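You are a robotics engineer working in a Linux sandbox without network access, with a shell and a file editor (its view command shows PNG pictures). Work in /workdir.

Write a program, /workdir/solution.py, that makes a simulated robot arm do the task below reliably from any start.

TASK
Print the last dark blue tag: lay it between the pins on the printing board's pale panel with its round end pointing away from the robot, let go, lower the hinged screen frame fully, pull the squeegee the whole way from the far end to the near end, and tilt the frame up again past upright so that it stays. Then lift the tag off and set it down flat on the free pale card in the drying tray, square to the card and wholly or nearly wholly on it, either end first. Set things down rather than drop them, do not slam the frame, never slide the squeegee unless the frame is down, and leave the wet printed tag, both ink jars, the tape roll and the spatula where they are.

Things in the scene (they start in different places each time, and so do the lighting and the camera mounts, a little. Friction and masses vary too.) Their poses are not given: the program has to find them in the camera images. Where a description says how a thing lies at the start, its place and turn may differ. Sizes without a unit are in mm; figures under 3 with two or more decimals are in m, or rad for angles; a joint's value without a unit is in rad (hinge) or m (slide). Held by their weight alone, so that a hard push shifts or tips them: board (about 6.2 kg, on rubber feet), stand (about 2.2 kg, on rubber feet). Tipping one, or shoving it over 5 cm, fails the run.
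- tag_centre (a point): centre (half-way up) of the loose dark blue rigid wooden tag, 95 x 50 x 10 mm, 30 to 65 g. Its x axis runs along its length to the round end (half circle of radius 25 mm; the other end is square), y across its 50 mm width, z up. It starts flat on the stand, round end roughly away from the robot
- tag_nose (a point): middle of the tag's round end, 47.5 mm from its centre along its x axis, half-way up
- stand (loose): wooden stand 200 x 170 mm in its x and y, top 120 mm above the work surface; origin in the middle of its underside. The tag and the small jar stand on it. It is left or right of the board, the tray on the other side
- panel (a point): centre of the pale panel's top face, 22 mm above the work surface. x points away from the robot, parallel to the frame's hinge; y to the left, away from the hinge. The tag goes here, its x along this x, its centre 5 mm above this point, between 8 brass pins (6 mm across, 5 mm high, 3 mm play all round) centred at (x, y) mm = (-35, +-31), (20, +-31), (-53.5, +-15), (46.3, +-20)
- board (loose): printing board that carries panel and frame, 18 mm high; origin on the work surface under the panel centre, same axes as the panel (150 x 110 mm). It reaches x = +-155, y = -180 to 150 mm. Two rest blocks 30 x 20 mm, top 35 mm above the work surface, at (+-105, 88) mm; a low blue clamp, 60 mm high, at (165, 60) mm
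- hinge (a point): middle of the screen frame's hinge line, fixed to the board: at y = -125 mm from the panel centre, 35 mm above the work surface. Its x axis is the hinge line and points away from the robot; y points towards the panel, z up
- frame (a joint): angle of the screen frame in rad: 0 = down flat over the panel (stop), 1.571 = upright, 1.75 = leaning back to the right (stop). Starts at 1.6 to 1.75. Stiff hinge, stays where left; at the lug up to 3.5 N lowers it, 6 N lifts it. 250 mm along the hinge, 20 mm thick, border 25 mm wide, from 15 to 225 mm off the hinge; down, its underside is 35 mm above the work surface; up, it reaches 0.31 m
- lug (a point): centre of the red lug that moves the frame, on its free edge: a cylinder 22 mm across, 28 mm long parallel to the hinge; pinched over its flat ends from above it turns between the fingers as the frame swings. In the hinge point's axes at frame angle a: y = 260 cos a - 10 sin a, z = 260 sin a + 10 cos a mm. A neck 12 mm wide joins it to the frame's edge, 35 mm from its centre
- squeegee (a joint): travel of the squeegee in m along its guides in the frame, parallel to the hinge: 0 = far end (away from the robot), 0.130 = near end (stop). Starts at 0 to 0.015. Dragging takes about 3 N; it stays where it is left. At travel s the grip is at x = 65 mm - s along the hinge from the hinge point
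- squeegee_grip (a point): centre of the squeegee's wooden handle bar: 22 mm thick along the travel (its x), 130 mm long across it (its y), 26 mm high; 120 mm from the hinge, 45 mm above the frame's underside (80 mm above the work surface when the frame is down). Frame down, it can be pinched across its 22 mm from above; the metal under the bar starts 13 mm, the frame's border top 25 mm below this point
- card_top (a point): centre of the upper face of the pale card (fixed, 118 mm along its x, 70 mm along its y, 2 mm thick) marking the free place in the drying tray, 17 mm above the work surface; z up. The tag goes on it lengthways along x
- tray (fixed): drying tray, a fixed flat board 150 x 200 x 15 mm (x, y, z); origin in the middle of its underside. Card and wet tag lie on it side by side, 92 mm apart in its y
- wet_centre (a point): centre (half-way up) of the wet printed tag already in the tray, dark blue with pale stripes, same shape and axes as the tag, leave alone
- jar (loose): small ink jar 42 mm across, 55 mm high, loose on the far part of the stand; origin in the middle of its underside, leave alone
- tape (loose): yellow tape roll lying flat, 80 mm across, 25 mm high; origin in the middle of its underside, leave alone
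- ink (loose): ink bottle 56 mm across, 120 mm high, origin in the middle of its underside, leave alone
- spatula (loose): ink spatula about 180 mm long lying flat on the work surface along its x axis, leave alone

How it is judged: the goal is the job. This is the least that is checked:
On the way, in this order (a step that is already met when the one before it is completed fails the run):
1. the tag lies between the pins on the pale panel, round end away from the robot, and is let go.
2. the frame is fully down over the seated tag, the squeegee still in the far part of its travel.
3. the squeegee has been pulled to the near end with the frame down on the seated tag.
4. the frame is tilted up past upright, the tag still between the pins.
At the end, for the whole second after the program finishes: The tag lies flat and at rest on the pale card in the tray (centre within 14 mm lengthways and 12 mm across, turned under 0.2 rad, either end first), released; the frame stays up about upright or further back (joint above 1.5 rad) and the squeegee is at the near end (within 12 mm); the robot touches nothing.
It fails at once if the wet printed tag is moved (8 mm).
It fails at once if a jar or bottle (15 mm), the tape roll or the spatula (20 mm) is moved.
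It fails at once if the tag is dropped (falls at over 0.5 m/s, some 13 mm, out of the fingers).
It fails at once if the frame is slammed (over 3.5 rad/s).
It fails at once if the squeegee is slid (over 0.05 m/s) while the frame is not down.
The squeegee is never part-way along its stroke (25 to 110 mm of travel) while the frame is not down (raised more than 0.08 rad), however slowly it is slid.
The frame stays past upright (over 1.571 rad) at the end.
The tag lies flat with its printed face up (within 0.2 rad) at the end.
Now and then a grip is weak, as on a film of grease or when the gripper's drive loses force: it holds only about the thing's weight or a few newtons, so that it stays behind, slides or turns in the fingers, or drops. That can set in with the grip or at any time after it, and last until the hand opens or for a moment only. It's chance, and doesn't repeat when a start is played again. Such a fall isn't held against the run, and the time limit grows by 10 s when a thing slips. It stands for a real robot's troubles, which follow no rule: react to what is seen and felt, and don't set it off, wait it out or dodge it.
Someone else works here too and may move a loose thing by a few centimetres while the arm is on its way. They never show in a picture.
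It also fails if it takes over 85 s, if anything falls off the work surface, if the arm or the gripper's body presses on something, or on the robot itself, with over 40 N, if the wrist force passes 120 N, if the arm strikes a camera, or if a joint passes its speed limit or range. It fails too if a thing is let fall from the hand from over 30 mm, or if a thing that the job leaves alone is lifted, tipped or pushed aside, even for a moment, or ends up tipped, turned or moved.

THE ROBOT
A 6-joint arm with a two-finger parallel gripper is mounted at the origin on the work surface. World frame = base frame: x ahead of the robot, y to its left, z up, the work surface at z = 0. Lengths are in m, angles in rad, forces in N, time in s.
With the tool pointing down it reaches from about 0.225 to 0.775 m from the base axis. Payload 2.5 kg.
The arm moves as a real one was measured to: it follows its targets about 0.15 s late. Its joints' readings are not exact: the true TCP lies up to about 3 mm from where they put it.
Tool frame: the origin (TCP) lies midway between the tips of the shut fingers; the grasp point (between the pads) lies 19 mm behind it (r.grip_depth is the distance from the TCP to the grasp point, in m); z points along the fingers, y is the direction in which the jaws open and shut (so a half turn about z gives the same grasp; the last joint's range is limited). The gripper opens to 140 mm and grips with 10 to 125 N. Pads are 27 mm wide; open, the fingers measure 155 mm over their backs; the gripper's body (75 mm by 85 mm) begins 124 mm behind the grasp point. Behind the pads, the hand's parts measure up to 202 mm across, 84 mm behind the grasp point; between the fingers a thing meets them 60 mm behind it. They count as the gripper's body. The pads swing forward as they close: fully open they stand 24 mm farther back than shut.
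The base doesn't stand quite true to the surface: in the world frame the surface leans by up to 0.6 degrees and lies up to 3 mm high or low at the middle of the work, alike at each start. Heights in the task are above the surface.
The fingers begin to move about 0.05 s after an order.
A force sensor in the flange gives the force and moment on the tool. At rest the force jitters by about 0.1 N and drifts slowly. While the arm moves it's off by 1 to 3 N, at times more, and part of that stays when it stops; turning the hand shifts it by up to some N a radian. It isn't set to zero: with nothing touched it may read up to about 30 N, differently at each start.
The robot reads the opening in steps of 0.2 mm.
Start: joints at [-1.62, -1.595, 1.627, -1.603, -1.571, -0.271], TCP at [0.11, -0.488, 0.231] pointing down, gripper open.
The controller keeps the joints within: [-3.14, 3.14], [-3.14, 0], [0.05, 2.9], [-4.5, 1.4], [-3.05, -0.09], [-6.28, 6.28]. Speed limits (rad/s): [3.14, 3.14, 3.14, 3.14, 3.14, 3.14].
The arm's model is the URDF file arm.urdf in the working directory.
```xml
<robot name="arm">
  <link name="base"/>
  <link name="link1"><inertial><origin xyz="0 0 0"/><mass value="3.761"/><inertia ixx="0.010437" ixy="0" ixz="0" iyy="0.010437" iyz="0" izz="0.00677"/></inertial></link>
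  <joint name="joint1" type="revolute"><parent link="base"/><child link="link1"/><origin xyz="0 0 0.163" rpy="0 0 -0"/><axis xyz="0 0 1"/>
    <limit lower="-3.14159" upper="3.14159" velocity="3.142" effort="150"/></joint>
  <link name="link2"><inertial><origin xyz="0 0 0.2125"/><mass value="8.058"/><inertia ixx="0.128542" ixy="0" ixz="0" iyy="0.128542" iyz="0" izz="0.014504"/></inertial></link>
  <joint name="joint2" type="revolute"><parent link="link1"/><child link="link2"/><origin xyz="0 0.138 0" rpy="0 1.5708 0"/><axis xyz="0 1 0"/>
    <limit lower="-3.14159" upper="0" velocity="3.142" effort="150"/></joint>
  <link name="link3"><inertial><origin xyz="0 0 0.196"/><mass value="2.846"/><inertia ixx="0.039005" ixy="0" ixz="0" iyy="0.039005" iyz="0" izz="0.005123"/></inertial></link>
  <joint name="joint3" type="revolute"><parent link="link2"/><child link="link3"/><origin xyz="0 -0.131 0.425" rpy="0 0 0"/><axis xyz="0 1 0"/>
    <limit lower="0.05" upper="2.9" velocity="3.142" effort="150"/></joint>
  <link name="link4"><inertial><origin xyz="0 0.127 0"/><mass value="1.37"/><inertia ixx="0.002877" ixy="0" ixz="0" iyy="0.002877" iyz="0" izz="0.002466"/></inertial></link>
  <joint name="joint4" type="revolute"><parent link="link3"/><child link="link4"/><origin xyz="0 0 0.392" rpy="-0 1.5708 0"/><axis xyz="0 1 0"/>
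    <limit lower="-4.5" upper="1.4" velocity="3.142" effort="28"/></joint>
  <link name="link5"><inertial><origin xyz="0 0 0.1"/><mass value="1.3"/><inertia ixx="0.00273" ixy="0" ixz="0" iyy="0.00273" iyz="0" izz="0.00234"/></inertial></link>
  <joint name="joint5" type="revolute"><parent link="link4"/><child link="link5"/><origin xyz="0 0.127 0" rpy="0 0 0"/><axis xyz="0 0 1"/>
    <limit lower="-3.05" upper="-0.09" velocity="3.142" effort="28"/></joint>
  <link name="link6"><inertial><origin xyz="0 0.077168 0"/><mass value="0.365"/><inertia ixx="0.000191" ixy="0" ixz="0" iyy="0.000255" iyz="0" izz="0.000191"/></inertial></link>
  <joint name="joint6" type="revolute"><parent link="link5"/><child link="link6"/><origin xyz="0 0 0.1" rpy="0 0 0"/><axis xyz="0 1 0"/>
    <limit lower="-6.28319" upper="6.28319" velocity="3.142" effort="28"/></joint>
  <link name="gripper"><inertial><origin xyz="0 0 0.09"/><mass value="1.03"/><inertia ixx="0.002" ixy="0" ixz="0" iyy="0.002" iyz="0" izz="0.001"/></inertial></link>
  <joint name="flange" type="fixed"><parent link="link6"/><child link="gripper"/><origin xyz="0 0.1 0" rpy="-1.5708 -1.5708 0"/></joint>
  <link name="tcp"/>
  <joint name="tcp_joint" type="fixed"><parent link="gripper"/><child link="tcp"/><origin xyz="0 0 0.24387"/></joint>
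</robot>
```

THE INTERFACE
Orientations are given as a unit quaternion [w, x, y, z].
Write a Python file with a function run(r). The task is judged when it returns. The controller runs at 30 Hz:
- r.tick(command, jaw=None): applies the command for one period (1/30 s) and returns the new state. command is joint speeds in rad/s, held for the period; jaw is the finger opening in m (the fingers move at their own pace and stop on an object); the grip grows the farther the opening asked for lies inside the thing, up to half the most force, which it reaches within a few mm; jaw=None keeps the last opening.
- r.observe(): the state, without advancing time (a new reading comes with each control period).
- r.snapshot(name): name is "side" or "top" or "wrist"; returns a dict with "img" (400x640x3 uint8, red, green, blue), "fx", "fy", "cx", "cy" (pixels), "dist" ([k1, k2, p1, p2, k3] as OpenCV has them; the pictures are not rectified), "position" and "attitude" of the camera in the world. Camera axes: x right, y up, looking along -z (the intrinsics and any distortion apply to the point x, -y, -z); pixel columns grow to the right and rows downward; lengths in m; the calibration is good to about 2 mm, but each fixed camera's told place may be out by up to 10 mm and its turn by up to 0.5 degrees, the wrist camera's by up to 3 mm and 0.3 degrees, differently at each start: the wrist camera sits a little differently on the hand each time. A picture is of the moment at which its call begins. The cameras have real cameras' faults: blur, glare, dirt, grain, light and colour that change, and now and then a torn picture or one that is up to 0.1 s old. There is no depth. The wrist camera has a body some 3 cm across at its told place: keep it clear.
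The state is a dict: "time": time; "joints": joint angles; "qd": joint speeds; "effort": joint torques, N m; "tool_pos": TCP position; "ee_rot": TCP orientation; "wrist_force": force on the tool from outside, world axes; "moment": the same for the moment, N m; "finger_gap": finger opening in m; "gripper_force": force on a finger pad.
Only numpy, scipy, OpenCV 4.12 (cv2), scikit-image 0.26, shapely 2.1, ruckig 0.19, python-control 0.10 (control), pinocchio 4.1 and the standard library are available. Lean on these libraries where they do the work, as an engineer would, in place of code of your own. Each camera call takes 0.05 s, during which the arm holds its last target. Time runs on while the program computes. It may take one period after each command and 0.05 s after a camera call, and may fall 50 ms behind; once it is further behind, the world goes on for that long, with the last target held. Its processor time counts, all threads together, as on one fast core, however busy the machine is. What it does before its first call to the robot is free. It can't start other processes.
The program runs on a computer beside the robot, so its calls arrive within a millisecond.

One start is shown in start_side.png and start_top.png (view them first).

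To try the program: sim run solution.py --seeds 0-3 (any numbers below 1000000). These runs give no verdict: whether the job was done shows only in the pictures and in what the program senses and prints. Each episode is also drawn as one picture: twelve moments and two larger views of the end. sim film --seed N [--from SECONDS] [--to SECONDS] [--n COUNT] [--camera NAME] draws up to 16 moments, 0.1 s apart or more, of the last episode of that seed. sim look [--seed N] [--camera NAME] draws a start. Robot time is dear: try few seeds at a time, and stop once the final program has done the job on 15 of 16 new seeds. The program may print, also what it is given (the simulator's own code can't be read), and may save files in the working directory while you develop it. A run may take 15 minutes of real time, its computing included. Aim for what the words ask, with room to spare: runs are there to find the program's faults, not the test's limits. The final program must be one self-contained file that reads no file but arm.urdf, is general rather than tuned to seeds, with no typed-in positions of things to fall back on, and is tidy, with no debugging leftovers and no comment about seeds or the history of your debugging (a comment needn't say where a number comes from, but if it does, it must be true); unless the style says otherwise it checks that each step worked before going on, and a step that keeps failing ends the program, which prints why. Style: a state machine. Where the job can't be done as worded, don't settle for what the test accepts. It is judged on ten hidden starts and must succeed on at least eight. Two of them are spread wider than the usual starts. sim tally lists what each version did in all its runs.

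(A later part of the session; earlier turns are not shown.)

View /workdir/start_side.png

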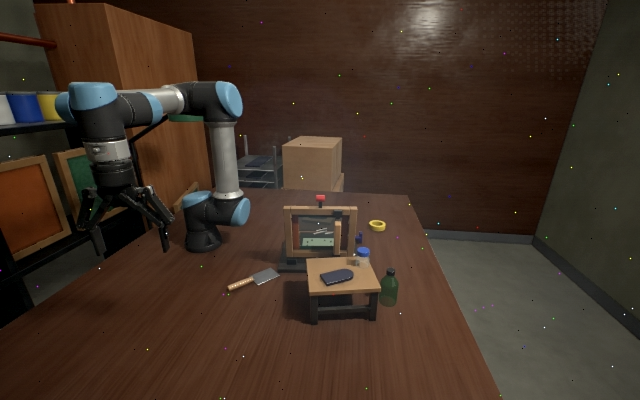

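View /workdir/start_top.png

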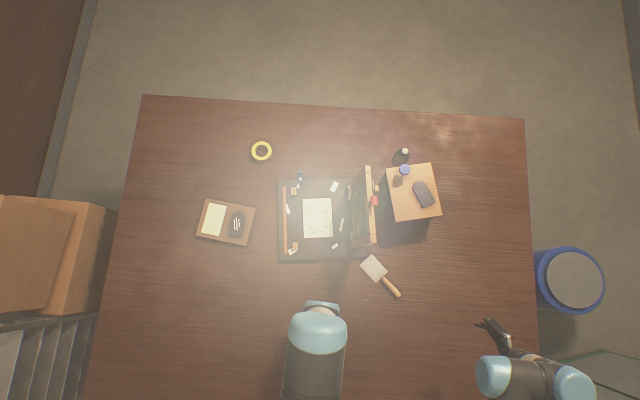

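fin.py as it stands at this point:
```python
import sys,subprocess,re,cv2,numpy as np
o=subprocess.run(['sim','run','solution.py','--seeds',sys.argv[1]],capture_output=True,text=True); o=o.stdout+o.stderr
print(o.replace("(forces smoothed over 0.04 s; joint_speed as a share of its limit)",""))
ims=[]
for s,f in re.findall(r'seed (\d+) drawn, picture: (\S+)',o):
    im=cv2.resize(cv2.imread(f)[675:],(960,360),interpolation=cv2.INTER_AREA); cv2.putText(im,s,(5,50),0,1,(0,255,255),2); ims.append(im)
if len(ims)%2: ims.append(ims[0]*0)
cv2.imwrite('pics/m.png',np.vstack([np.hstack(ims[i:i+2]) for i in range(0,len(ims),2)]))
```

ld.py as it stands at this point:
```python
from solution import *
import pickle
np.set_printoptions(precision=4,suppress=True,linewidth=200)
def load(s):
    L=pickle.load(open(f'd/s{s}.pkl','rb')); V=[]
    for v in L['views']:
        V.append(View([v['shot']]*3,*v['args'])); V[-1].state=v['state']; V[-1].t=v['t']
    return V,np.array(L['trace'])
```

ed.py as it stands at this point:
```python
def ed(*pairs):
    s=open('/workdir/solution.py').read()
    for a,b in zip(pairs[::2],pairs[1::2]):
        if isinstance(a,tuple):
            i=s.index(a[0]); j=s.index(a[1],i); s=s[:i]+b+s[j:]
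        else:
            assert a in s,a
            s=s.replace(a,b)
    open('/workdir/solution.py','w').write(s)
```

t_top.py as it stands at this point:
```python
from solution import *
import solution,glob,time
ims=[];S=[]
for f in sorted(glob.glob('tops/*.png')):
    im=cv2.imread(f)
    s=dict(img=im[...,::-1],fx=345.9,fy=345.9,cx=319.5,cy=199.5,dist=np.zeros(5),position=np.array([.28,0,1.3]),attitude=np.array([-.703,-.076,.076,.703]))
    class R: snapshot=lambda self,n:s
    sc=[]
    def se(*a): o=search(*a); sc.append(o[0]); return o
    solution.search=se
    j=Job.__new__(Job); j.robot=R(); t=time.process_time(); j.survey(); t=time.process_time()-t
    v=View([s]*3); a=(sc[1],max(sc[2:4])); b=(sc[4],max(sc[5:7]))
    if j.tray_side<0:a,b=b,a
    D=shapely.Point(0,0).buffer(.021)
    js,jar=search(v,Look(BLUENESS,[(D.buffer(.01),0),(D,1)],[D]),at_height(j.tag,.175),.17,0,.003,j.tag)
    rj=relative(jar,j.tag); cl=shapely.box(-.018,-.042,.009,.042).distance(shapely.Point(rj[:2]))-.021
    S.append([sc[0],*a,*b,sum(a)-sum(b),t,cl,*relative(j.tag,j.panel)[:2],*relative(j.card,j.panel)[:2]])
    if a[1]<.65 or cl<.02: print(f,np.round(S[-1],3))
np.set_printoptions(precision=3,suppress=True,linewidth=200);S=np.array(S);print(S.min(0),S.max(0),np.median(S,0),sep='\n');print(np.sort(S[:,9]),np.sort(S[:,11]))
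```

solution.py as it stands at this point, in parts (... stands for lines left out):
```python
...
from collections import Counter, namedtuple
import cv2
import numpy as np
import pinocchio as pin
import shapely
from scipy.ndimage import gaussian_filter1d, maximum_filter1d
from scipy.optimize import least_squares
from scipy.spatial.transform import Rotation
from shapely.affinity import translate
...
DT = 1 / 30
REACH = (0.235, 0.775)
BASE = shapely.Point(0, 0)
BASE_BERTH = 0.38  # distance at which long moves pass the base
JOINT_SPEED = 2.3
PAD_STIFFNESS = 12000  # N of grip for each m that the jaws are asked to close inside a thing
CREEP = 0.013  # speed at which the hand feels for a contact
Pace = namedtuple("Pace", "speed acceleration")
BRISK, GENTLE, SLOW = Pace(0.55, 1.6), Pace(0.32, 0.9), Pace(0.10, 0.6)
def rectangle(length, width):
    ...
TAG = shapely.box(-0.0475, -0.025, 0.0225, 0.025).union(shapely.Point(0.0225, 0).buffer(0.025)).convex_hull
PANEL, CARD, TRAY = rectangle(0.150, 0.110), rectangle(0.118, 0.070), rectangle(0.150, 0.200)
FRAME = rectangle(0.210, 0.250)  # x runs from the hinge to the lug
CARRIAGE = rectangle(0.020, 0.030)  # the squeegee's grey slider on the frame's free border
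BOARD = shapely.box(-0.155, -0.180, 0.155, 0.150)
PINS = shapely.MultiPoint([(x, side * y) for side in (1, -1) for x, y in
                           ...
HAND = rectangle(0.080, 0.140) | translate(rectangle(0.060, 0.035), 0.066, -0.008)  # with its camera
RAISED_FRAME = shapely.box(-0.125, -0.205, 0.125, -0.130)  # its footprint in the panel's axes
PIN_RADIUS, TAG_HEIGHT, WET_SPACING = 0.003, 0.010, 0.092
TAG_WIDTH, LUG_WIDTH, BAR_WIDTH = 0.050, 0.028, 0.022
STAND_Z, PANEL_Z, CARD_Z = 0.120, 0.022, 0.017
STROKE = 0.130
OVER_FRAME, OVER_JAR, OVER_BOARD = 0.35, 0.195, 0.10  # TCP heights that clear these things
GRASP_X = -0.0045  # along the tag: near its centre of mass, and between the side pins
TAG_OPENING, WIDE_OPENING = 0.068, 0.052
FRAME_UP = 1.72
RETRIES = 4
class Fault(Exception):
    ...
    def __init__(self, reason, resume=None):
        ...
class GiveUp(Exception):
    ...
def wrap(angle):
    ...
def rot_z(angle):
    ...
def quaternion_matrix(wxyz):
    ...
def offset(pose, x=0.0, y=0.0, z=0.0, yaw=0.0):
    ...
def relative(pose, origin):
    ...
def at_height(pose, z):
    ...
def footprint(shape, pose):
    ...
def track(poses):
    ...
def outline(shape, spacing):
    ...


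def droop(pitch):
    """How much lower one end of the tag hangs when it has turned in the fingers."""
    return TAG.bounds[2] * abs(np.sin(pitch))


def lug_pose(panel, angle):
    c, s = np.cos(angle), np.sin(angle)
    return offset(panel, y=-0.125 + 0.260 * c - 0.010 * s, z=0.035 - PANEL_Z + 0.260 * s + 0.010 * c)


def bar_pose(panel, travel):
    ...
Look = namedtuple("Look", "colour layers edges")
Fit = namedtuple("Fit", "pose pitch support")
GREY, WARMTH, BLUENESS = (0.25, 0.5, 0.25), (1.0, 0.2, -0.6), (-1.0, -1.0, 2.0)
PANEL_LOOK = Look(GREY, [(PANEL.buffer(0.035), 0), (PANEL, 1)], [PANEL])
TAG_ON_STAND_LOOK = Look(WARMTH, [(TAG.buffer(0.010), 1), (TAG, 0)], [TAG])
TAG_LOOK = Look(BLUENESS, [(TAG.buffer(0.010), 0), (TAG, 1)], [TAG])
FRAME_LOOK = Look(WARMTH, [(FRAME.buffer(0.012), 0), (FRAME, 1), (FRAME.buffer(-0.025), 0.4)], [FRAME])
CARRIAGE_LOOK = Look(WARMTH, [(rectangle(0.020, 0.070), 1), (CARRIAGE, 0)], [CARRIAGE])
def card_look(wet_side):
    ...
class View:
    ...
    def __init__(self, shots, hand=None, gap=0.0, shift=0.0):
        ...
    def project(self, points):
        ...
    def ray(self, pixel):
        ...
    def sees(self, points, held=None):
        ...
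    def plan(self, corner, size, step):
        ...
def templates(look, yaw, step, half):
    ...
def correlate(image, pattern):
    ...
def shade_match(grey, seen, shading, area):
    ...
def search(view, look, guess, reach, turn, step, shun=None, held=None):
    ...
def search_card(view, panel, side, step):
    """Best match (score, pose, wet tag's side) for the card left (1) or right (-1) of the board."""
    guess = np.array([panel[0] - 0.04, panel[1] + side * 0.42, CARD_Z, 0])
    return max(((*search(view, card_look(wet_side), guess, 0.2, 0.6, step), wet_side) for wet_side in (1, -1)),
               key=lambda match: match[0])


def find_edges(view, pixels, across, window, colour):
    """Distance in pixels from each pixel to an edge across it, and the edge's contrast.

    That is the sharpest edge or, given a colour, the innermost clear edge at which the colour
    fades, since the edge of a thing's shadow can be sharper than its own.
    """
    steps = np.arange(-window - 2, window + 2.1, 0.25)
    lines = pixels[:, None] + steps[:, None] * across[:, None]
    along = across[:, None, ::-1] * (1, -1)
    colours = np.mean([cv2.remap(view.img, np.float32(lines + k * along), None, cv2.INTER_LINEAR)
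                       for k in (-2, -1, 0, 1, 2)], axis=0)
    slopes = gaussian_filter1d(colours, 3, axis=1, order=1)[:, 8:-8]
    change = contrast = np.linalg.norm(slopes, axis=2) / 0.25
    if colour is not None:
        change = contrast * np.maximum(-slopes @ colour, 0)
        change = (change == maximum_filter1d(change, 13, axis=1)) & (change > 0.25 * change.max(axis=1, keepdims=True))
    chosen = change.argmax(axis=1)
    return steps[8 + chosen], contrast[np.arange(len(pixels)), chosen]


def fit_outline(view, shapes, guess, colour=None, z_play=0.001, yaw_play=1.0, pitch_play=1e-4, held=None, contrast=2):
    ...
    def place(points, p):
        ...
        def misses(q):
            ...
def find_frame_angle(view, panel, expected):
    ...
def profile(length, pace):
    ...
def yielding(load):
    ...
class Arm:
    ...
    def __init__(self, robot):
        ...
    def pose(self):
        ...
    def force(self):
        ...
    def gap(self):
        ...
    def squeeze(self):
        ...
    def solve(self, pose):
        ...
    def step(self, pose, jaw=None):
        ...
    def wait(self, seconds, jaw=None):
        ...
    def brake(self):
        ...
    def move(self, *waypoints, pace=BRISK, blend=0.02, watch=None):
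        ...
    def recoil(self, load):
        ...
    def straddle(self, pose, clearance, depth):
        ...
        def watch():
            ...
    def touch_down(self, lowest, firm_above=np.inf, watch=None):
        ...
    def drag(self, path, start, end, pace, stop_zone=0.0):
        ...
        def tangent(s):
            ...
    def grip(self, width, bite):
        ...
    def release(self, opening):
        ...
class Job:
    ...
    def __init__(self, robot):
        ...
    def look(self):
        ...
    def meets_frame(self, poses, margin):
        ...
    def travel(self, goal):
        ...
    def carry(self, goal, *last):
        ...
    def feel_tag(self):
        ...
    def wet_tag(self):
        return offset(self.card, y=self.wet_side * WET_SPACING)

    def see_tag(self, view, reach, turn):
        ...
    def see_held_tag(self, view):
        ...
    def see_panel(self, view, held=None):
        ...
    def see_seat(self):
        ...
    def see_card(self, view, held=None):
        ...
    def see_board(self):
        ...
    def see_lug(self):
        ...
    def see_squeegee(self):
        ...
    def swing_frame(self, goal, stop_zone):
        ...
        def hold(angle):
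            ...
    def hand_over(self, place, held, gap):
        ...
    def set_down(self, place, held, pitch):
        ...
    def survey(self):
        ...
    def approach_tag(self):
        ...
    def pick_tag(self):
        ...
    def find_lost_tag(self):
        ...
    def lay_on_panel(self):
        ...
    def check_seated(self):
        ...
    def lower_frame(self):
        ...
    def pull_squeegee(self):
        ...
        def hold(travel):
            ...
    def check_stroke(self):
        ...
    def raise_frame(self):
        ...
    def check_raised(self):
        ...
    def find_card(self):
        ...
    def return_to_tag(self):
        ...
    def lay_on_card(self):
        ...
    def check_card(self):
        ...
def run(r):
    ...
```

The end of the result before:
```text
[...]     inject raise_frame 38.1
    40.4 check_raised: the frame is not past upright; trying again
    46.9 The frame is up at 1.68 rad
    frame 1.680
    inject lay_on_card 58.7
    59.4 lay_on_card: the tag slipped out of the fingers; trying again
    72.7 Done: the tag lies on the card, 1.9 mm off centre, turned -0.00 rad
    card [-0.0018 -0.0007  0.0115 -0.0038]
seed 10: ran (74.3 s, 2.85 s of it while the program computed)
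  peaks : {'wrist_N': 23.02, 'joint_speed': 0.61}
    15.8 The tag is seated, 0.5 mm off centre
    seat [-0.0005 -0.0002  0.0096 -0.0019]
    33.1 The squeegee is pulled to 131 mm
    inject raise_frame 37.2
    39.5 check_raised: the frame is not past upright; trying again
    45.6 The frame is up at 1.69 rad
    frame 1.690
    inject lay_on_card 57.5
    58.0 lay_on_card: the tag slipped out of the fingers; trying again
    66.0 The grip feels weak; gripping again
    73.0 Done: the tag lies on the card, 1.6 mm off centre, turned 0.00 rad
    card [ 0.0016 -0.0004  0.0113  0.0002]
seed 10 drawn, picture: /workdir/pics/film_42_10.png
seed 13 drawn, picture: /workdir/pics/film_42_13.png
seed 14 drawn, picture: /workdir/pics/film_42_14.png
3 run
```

```bash
cd /workdir; python3 fin.py 2000-2007
```

View /workdir/pics/m.png

```text
seed 2000: ran (58.0 s, 1.82 s of it while the program computed)
  peaks : {'wrist_N': 22.35, 'joint_speed': 0.63}; upsets: ['board was moved 18 mm at 9.8 s']
  printed:
    The tag is seated, 0.5 mm off centre
    The squeegee is pulled to 131 mm
    The frame is up at 1.68 rad
    Done: the tag lies on the card, 1.2 mm off centre, turned -0.00 rad
seed 2001: ran (58.68 s, 1.79 s of it while the program computed)
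  peaks : {'wrist_N': 22.96, 'joint_speed': 0.63}
  printed:
    The tag is seated, 1.3 mm off centre
    The squeegee is pulled to 131 mm
    The frame is up at 1.69 rad
    Done: the tag lies on the card, 0.9 mm off centre, turned 0.00 rad
seed 2002: ran (59.83 s, 1.84 s of it while the program computed)
  peaks : {'wrist_N': 25.03, 'joint_speed': 0.63}
  printed:
    The tag is seated, 1.2 mm off centre
    The squeegee is pulled to 130 mm
    The frame is up at 1.70 rad
    The grip feels weak; gripping again
    Done: the tag lies on the card, 1.0 mm off centre, turned -0.00 rad
seed 2003: ran (57.57 s, 1.75 s of it while the program computed)
  peaks : {'wrist_N': 21.58, 'joint_speed': 0.63}
  printed:
    The tag is seated, 1.5 mm off centre
    The squeegee is pulled to 131 mm
    The frame is up at 1.71 rad
    Done: the tag lies on the card, 1.6 mm off centre, turned 0.00 rad
seed 2004: ran (58.88 s, 1.8 s of it while the program computed)
  peaks : {'wrist_N': 21.15, 'joint_speed': 0.62}
  printed:
    The tag is seated, 1.0 mm off centre
    The squeegee is pulled to 130 mm
    The frame is up at 1.68 rad
    Done: the tag lies on the card, 1.0 mm off centre, turned 0.00 rad
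seed 2005: ran (57.67 s, 1.78 s of it while the program computed)
  peaks : {'wrist_N': 23.79, 'joint_speed': 0.63}
  printed:
    The tag is seated, 0.4 mm off centre
    The squeegee is pulled to 130 mm
    The frame is up at 1.68 rad
    Done: the tag lies on the card, 1.0 mm off centre, turned 0.00 rad
seed 2006: ran (58.83 s, 1.77 s of it while the program computed)
  peaks : {'wrist_N': 20.7, 'joint_speed': 0.61}; upsets: ['board was moved 24 mm at 9.7 s']
  printed:
    The tag is seated, 0.5 mm off centre
    The squeegee is pulled to 131 mm
    The frame is up at 1.72 rad
    The grip feels weak; gripping again
    The grip feels weak; gripping again
    Done: the tag lies on the card, 1.6 mm off centre, turned -0.00 rad
seed 2007: ran (58.7 s, 1.82 s of it while the program computed)
  peaks : {'wrist_N': 19.38, 'joint_speed': 0.61}; upsets: ['board was moved 34 mm at 9.9 s']
  printed:
    The tag is seated, 1.2 mm off centre
    The squeegee is pulled to 131 mm
    The frame is up at 1.67 rad
    Done: the tag lies on the card, 0.5 mm off centre, turned 0.00 rad
seed 2000 drawn, picture: /workdir/pics/film_50_2000.png
seed 2001 drawn, picture: /workdir/pics/film_50_2001.png
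seed 2002 drawn, picture: /workdir/pics/film_50_2002.png
seed 2003 drawn, picture: /workdir/pics/film_50_2003.png
seed 2004 drawn, picture: /workdir/pics/film_50_2004.png
seed 2005 drawn, picture: /workdir/pics/film_50_2005.png
seed 2006 drawn, picture: /workdir/pics/film_50_2006.png
seed 2007 drawn, picture: /workdir/pics/film_50_2007.png
8 run
```

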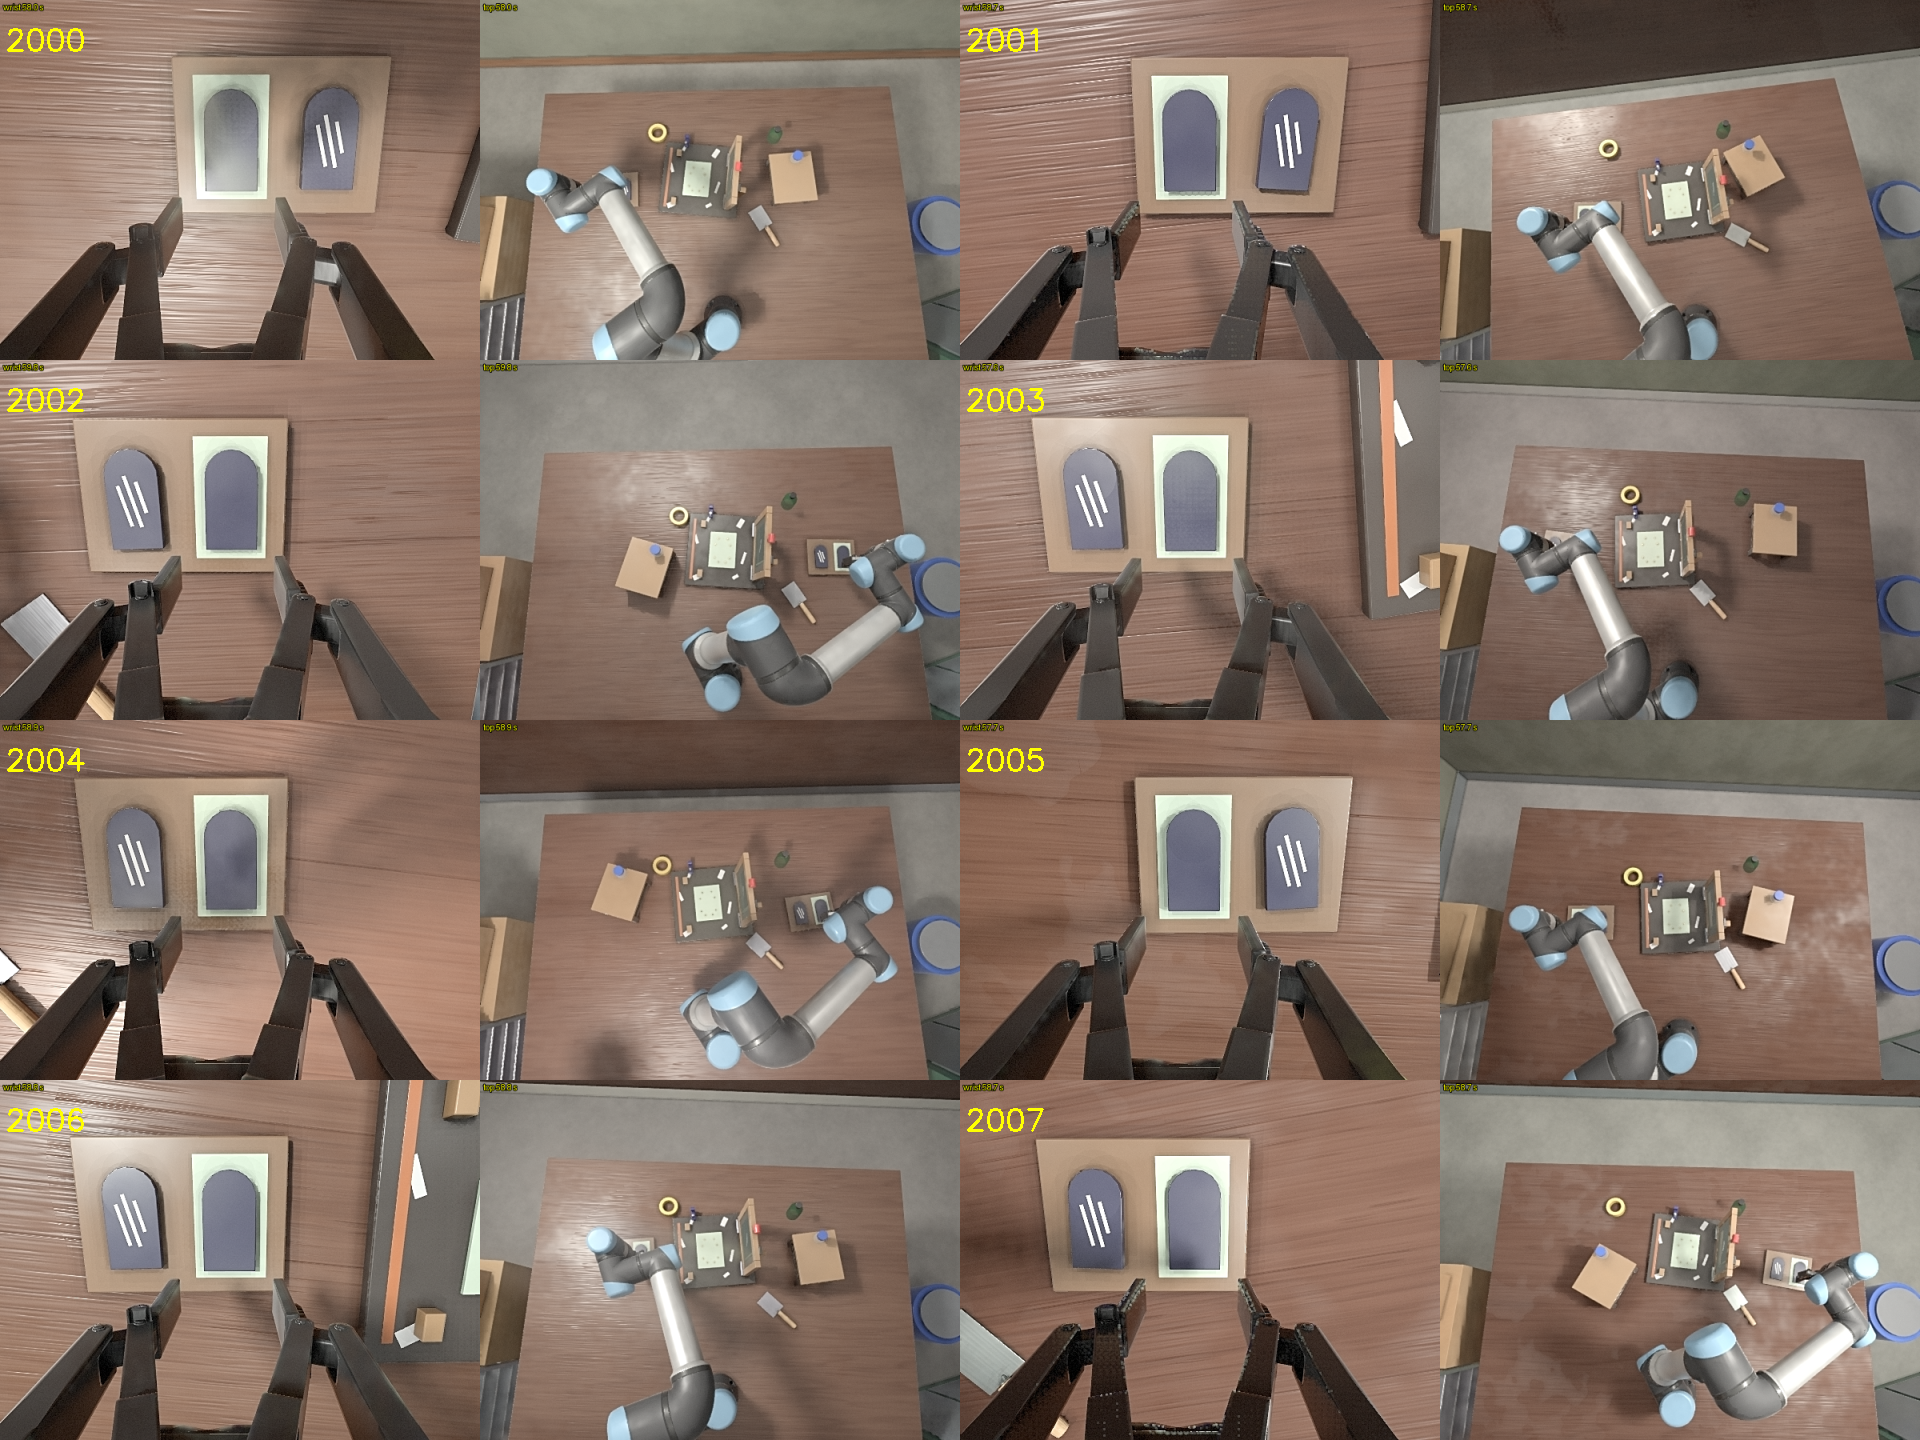

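```bash
cd /workdir; python3 fin.py 2008-2015; sim tally
```

View /workdir/pics/m.png

```text
seed 2008: ran (58.57 s, 1.78 s of it while the program computed)
  peaks : {'wrist_N': 25.53, 'joint_speed': 0.63}
  printed:
    The tag is seated, 0.5 mm off centre
    The squeegee is pulled to 132 mm
    The frame is up at 1.69 rad
    Done: the tag lies on the card, 0.4 mm off centre, turned 0.00 rad
seed 2009: ran (57.83 s, 1.78 s of it while the program computed)
  peaks : {'wrist_N': 21.24, 'joint_speed': 0.62}; upsets: ['board was moved 31 mm at 9.9 s']
  printed:
    The tag is seated, 0.9 mm off centre
    The squeegee is pulled to 131 mm
    The frame is up at 1.69 rad
    Done: the tag lies on the card, 1.0 mm off centre, turned -0.01 rad
seed 2010: ran (57.25 s, 1.77 s of it while the program computed)
  peaks : {'wrist_N': 16.58, 'joint_speed': 0.6}
  printed:
    The tag is seated, 0.2 mm off centre
    The squeegee is pulled to 131 mm
    The frame is up at 1.69 rad
    Done: the tag lies on the card, 0.3 mm off centre, turned -0.01 rad
seed 2011: ran (58.77 s, 1.78 s of it while the program computed)
  peaks : {'wrist_N': 19.29, 'joint_speed': 0.62}; upsets: ['board was moved 30 mm at 10.9 s']
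  printed:
    The tag is seated, 0.8 mm off centre
    The squeegee is pulled to 131 mm
    The frame is up at 1.68 rad
    Done: the tag lies on the card, 0.9 mm off centre, turned -0.00 rad
seed 2012: ran (58.53 s, 1.78 s of it while the program computed)
  peaks : {'wrist_N': 22.25, 'joint_speed': 0.62}
  printed:
    The tag is seated, 0.9 mm off centre
    The squeegee is pulled to 130 mm
    The frame is up at 1.69 rad
    Done: the tag lies on the card, 0.3 mm off centre, turned 0.01 rad
seed 2013: ran (59.15 s, 1.77 s of it while the program computed)
  peaks : {'wrist_N': 24.24, 'joint_speed': 0.63}
  printed:
    The tag is seated, 0.8 mm off centre
    The squeegee is pulled to 130 mm
    The frame is up at 1.66 rad
    Done: the tag lies on the card, 0.3 mm off centre, turned 0.00 rad
seed 2014: ran (58.13 s, 1.81 s of it while the program computed)
  peaks : {'wrist_N': 29.48, 'joint_speed': 0.6}; upsets: ['board was moved 28 mm at 9.6 s']
  printed:
    The tag is seated, 1.5 mm off centre
    The squeegee is pulled to 130 mm
    The frame is up at 1.68 rad
    Done: the tag lies on the card, 0.9 mm off centre, turned 0.00 rad
seed 2015: ran (57.99 s, 1.81 s of it while the program computed)
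  peaks : {'wrist_N': 23.92, 'joint_speed': 0.62}; upsets: ['board was moved 31 mm at 10.3 s']
  printed:
    The tag is seated, 0.4 mm off centre
    The squeegee is pulled to 130 mm
    The frame is up at 1.69 rad
    Done: the tag lies on the card, 0.6 mm off centre, turned -0.01 rad
seed 2008 drawn, picture: /workdir/pics/film_58_2008.png
seed 2009 drawn, picture: /workdir/pics/film_58_2009.png
seed 2010 drawn, picture: /workdir/pics/film_58_2010.png
seed 2011 drawn, picture: /workdir/pics/film_58_2011.png
seed 2012 drawn, picture: /workdir/pics/film_58_2012.png
seed 2013 drawn, picture: /workdir/pics/film_58_2013.png
seed 2014 drawn, picture: /workdir/pics/film_58_2014.png
seed 2015 drawn, picture: /workdir/pics/film_58_2015.png
8 run

version 1, p0.py: 2 runs, on seeds 0-1; peak wrist force 0 N, highest fall 0 mm, largest shift of a thing to be left alone 0 mm
version 2, p1.py: 2 runs, on seeds 0-1; peak wrist force 18 N, highest fall 0 mm, largest shift of a thing to be left alone 0 mm
version 3, dbg.py: 1 runs, on seeds 0; peak wrist force 11 N, highest fall 0 mm, largest shift of a thing to be left alone 0 mm
version 4, dbg.py: 1 runs, on seeds 0; peak wrist force 25 N, highest fall 0 mm, largest shift of a thing to be left alone 0 mm
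version 5, dbg.py: 3 runs, on seeds 0-2; peak wrist force 27 N, highest fall 1 mm, largest shift of a thing to be left alone 0 mm
version 6, dbg.py: 6 runs, on seeds 3-8; peak wrist force 15 N, highest fall 0 mm, largest shift of a thing to be left alone 0 mm
version 7, dbg.py: 4 runs, on seeds 3-6; peak wrist force 35 N, highest fall 0 mm, largest shift of a thing to be left alone 0 mm
version 8, dbg.py: 8 runs, on seeds 7-14; peak wrist force 65 N, highest fall 0 mm, largest shift of a thing to be left alone 0 mm
version 9, dbg.py: 4 runs, on seeds 11-14; peak wrist force 25 N, highest fall 172 mm, largest shift of a thing to be left alone 0 mm
version 10, dbg.py: 8 runs, on seeds 102,110-111,132,156,164,167-168; peak wrist force 36 N, highest fall 0 mm, largest shift of a thing to be left alone 0 mm
version 11, dbg.py: 3 runs, on seeds 10,13-14; peak wrist force 25 N, highest fall 50 mm, largest shift of a thing to be left alone 96 mm
version 12, solution.py as it stands: 16 runs, on seeds 2000-2015; peak wrist force 30 N, highest fall 0 mm, largest shift of a thing to be left alone 0 mm
```

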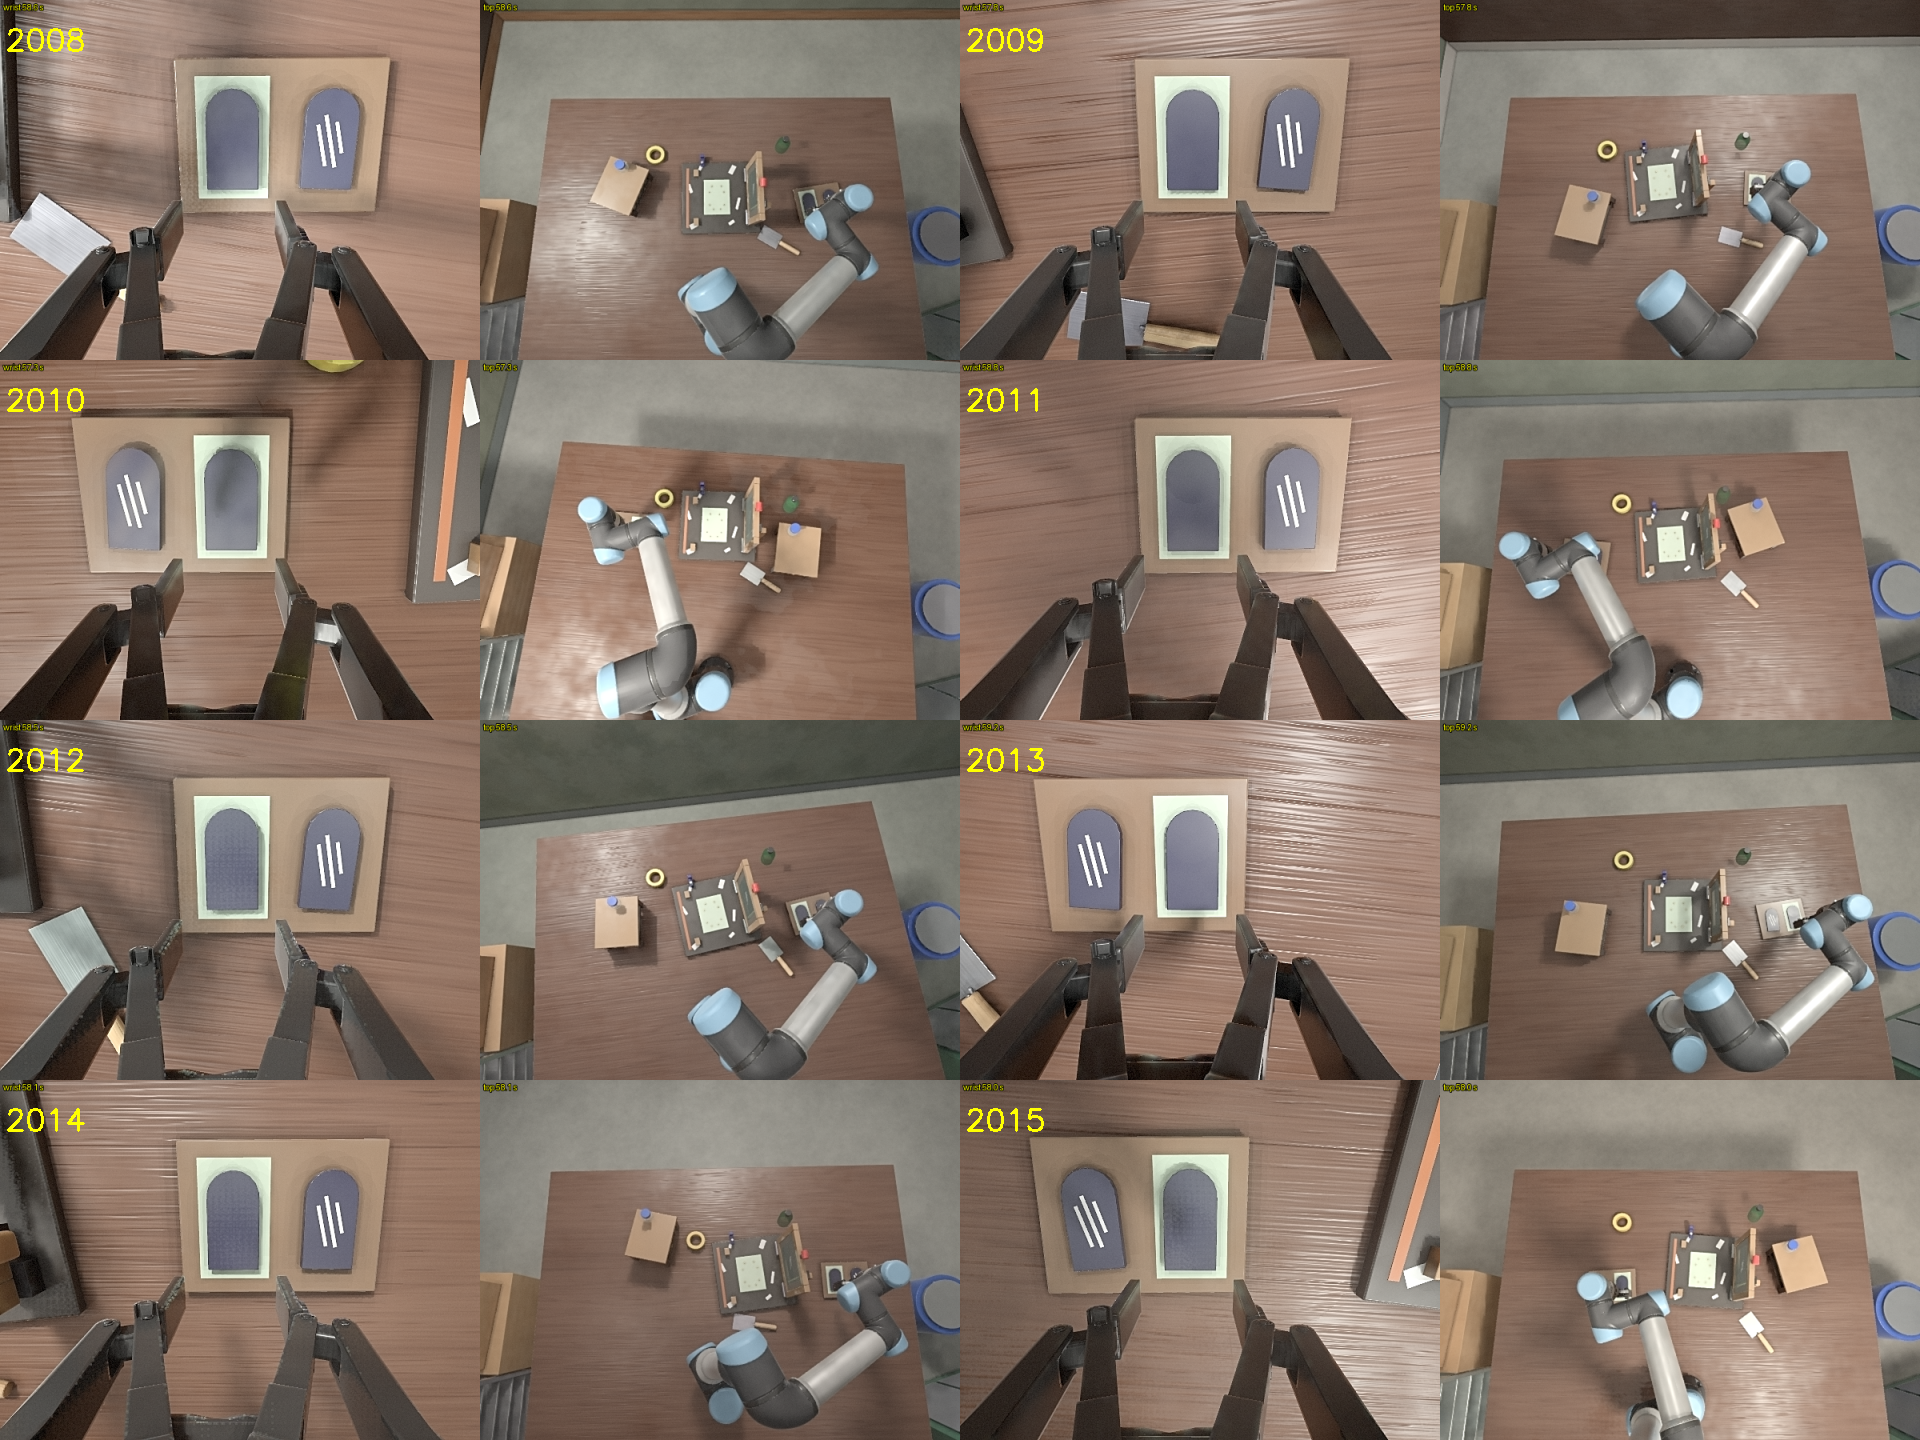

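```bash
cd /workdir; python3 -c "
from ld import *
rows=[]
for s in (10,13):
    V,T=load(s); i=[v.state for v in V].index('find_lost_tag'); W=[V[i],V[i+2],V[-2],V[-1]]
    rows.append(np.hstack([cv2.resize(v.img[...,::-1].astype(np.uint8),(480,300)) for v in W]))
cv2.imwrite('pics/m.png',np.vstack(rows))"
```

View /workdir/pics/m.png

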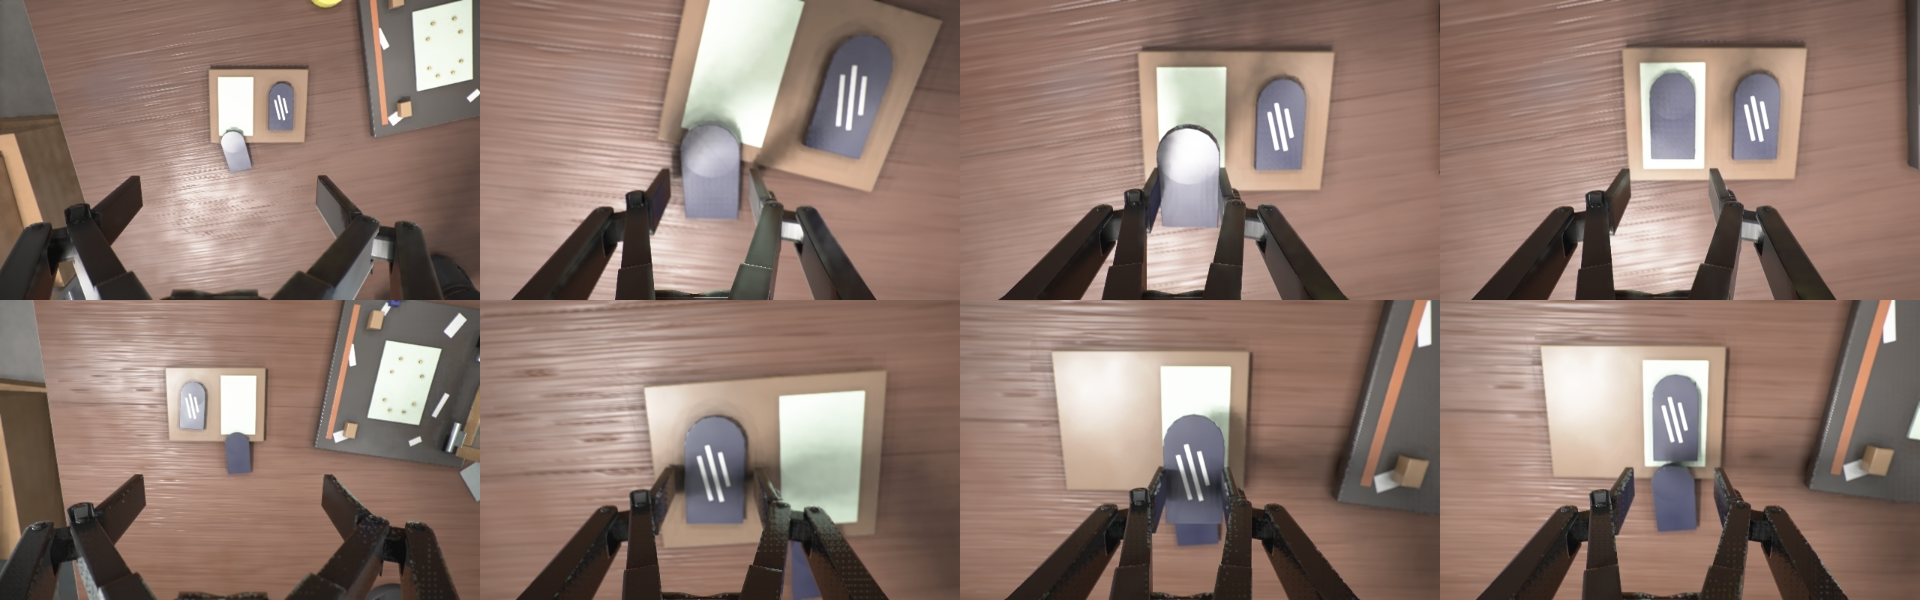

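```bash
cd /workdir; grep -A40 find_card d/s13.log | cut -c1-130; grep -n -B1 -A1 "shun" solution.py
```

```text
46.9 find_card
   search [] 0.66 [0.5131 0.4025 0.017  0.    ]
   search [] 0.69 [0.5131 0.4025 0.017  0.    ]
   fit ['CARD'] [0.5139 0.3989 0.0171 0.0078] pitch -0.000 sup 0.47 rel [ 0.018   0.0522 -0.3328  0.138 ]
49.7 return_to_tag
   search ['PANEL_LOOK'] 0.77 [ 0.5631  0.0675  0.022  -0.131 ]
   fit ['PANEL'] [ 0.5631  0.0675  0.0221 -0.1316] pitch 0.000 sup 1.00 rel [ 0.045  -0.0001 -0.0703 -0.0006]
   search ['TAG_LOOK'] 0.83 [ 0.5631  0.0655  0.0321 -0.176 ]
   fit ['TAG'] [ 0.5628  0.0673  0.0317 -0.1387] pitch -0.000 sup 0.87 rel [ 0.0447 -0.0002 -0.0606 -0.0077]
52.1 pick_tag
   search ['TAG_LOOK'] 0.81 [ 0.5648  0.0653  0.0317 -0.1387]
   fit ['TAG'] [ 0.563   0.0679  0.0315 -0.1338] pitch -0.000 sup 0.91 rel [ 0.0046  0.0006 -0.0083  0.005 ]
   55.3 touch_down None gap 0.0681 sq 1.5 dF [ 6.5  1.2 16. ]
   56.2 grip True gap 0.0464 sq 61.6 dF [1.3 0.6 7.1]
56.6 lay_on_card
   search ['TAG_LOOK'] 0.47 [0.4603 0.4031 0.0871 0.0077]
   fit ['TAG'] [0.4585 0.4042 0.0872 0.0078] pitch -0.127 sup 0.36 rel [-0.0153  0.0058  0.0101  0.0001]
   fit ['TAG'] [0.4604 0.4042 0.0871 0.0078] pitch -0.000 sup 0.54 rel [-0.0134  0.0058  0.0099  0.0001]
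!! lay_on_card: the tag slipped out of the fingers; trying again
59.4 find_lost_tag
   search ['TAG_LOOK'] 0.81 [ 0.5138  0.4905  0.022  -0.0847]
61.8 approach_tag
   search ['TAG_LOOK'] 0.71 [ 0.5078  0.4925  0.01   -0.0847]
   fit ['TAG'] [ 0.5075  0.4919  0.0105 -0.0651] pitch 0.001 sup 0.92 rel [ 0.0136  0.0008 -0.0696  0.0196]
63.8 pick_tag
   search ['TAG_LOOK'] 0.63 [ 0.5055  0.4919  0.0105 -0.0651]
   fit ['TAG'] [ 0.5062  0.4918  0.0113 -0.0716] pitch 0.002 sup 0.97 rel [ 0.0032 -0.0001 -0.0073 -0.0065]
   65.5 touch_down None gap 0.0681 sq 1.9 dF [ 5.9  5.1 17.4]
   66.4 grip True gap 0.0464 sq 61.6 dF [1.1 1.7 4.3]
66.8 lay_on_card
   search ['TAG_LOOK'] 0.63 [0.4843 0.3986 0.0871 0.0077]
   fit ['TAG'] [0.4843 0.3981 0.0866 0.0077] pitch -0.040 sup 0.73 rel [ 0.0105 -0.0005  0.0095 -0.    ]
   fit ['TAG'] [0.4847 0.3981 0.087  0.0077] pitch -0.000 sup 0.67 rel [ 0.0109 -0.0005  0.0099  0.    ]
   fit ['CARD'] [0.5112 0.3981 0.0176 0.0114] pitch 0.000 sup 0.49 rel [ 0.0374 -0.0007 -0.0595  0.0037]
   71.0 touch_down None gap 0.0464 sq 62.1 dF [ 3.   1.5 14.3]
71.4 check_card
   fit ['CARD'] [0.5118 0.3986 0.0158 0.006 ] pitch -0.000 sup 0.50 rel [ 0.0455  0.0005 -0.0819 -0.0054]
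   search ['TAG_LOOK'] 0.83 [0.5112 0.3981 0.0276 0.0114]
   fit ['TAG'] [0.51   0.3979 0.0273 0.0022] pitch -0.000 sup 0.98 rel [ 0.0437 -0.0002 -0.0703 -0.0092]
!! Done: the tag lies on the card, 1.9 mm off centre, turned -0.00 rad
222-
223:def search(view, look, guess, reach, turn, step, shun=None, held=None):
224-    """Best match (score up to 1, pose) within reach and turn of a guess.
225-
226:    It keeps away from the pose shun, and given a held shape it ignores what the hand hides.
227-    """
--
248-        scores = (shade_match(grey, seen, shading, area) + correlate(directions, edges)) / 2
249:        if shun is not None:
250:            cv2.circle(scores, np.int32((shun[:2] - corner[:2]) / step - half), int(0.04 / step), -1, cv2.FILLED)
251-        _, score, _, (column, row) = cv2.minMaxLoc(scores)
```

```bash
cd /workdir; python3 - <<'E'
from ed import ed
ed(("    return max(((*search(view, card_look","\n\ndef find_edges"),'''    matches = []
    for wet_side in (1, -1):
        tray_score, card = search(view, card_look(wet_side), guess, 0.2, 0.6, step)
        wet_score, _ = search(view, TAG_LOOK, wet_pose(card, wet_side), 0.012, 0.25, step / 2)
        matches.append((0.65 * tray_score + 0.35 * wet_score, card, wet_side))
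    return max(matches, key=lambda match: match[0])
''',"def lug_pose",'''def wet_pose(card, wet_side):
    return offset(card, y=wet_side * WET_SPACING, z=0.008)


def lug_pose''',"        return offset(self.card, y=self.wet_side * WET_SPACING)","        return wet_pose(self.card, self.wet_side)")
E
cat > t4.py <<'E'
from ld import *
import solution,glob
sc=[]
def se(*a,**k): o=search(*a,**k); sc.append(o[0]); return o
solution.search=se
def comb(x): return np.array([.65*x[0]+.35*x[1],.65*x[2]+.35*x[3]])
for f in sorted(glob.glob('d/s*.log')):
    s=f[3:-4]; V,T=load(s); w=[v for v in V if v.state=='find_card']
    solution.View=lambda s:V[0]
    class R: snapshot=lambda self,n:0
    j=Job.__new__(Job); j.robot=R(); j.survey(); sc.clear()
    m=search_card(w[0],j.panel,j.tray_side,.005); F=fit_outline(w[0],card_look(m[2]).edges,m[1])
    print(s,'top',j.wet_side,round(j.card_score,2),'wrist',m[2],comb(sc).round(2),'d %.3f sup %.2f'%(np.linalg.norm((m[1]-j.card)[:2]),F.support))
solution.View=View;S=[];ims=[]
for f in sorted(glob.glob('tops/*.png')):
    im=cv2.imread(f); s=dict(img=im[...,::-1],fx=345.9,fy=345.9,cx=319.5,cy=199.5,dist=np.zeros(5),position=np.array([.28,0,1.3]),attitude=np.array([-.703,-.076,.076,.703]))
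    class R: snapshot=lambda self,n:s
    sc.clear(); j=Job.__new__(Job); j.robot=R(); j.survey()
    a,b=sorted([sc[1]+comb(sc[2:6]).max(),sc[6]+comb(sc[7:11]).max()]); S.append([b,b-a,j.card_score])
    v=View([s]*3); c=np.int32(v.project(wet_pose(j.card,j.wet_side)[:3])); cv2.circle(im,c,3,(0,0,255),-1); ims.append(cv2.resize(im[c[1]-35:c[1]+35,c[0]-50:c[0]+50],None,fx=1.5,fy=1.5))
print(np.min(S,0)); cv2.imwrite('pics/m.png',np.vstack([np.hstack(ims[i:i+12]) for i in range(0,72,12)]))
E
python3 t4.py
```

View /workdir/pics/m.png

```text
0 top -1 0.82 wrist -1 [0.32 0.68] d 0.009 sup 0.74
1 top -1 0.82 wrist -1 [0.57 0.83] d 0.017 sup 0.88
10 top -1 0.83 wrist -1 [0.59 0.84] d 0.001 sup 0.83
102 top -1 0.7 wrist -1 [0.5  0.77] d 0.013 sup 0.80
11 top 1 0.75 wrist 1 [0.84 0.58] d 0.011 sup 0.87
110 top 1 0.84 wrist 1 [0.87 0.57] d 0.023 sup 1.00
111 top -1 0.79 wrist -1 [0.43 0.78] d 0.012 sup 0.77
12 top 1 0.81 wrist 1 [0.83 0.58] d 0.004 sup 1.00
13 top 1 0.74 wrist 1 [0.7  0.54] d 0.005 sup 0.82
132 top 1 0.36 wrist -1 [0.48 0.8 ] d 0.002 sup 0.82
14 top 1 0.83 wrist 1 [0.84 0.61] d 0.009 sup 1.00
156 top -1 0.8 wrist -1 [0.57 0.85] d 0.019 sup 1.00
164 top 1 0.81 wrist 1 [0.82 0.48] d 0.008 sup 0.88
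167 top 1 0.43 wrist -1 [0.57 0.77] d 0.005 sup 0.76
168 top -1 0.82 wrist -1 [0.55 0.66] d 0.013 sup 0.95
2 top -1 0.77 wrist -1 [0.58 0.84] d 0.010 sup 0.89
3 top 1 0.74 wrist 1 [0.84 0.55] d 0.011 sup 0.99
4 top 1 0.77 wrist 1 [0.83 0.54] d 0.014 sup 0.84
5 top 1 0.8 wrist 1 [0.84 0.52] d 0.007 sup 0.88
6 top 1 0.76 wrist 1 [0.83 0.57] d 0.004 sup 0.82
7 top -1 0.83 wrist -1 [0.59 0.85] d 0.011 sup 0.96
8 top 1 0.84 wrist 1 [0.86 0.63] d 0.006 sup 1.00
9 top -1 0.68 wrist -1 [0.54 0.81] d 0.008 sup 0.82
[1.2505 0.1918 0.3427]
```

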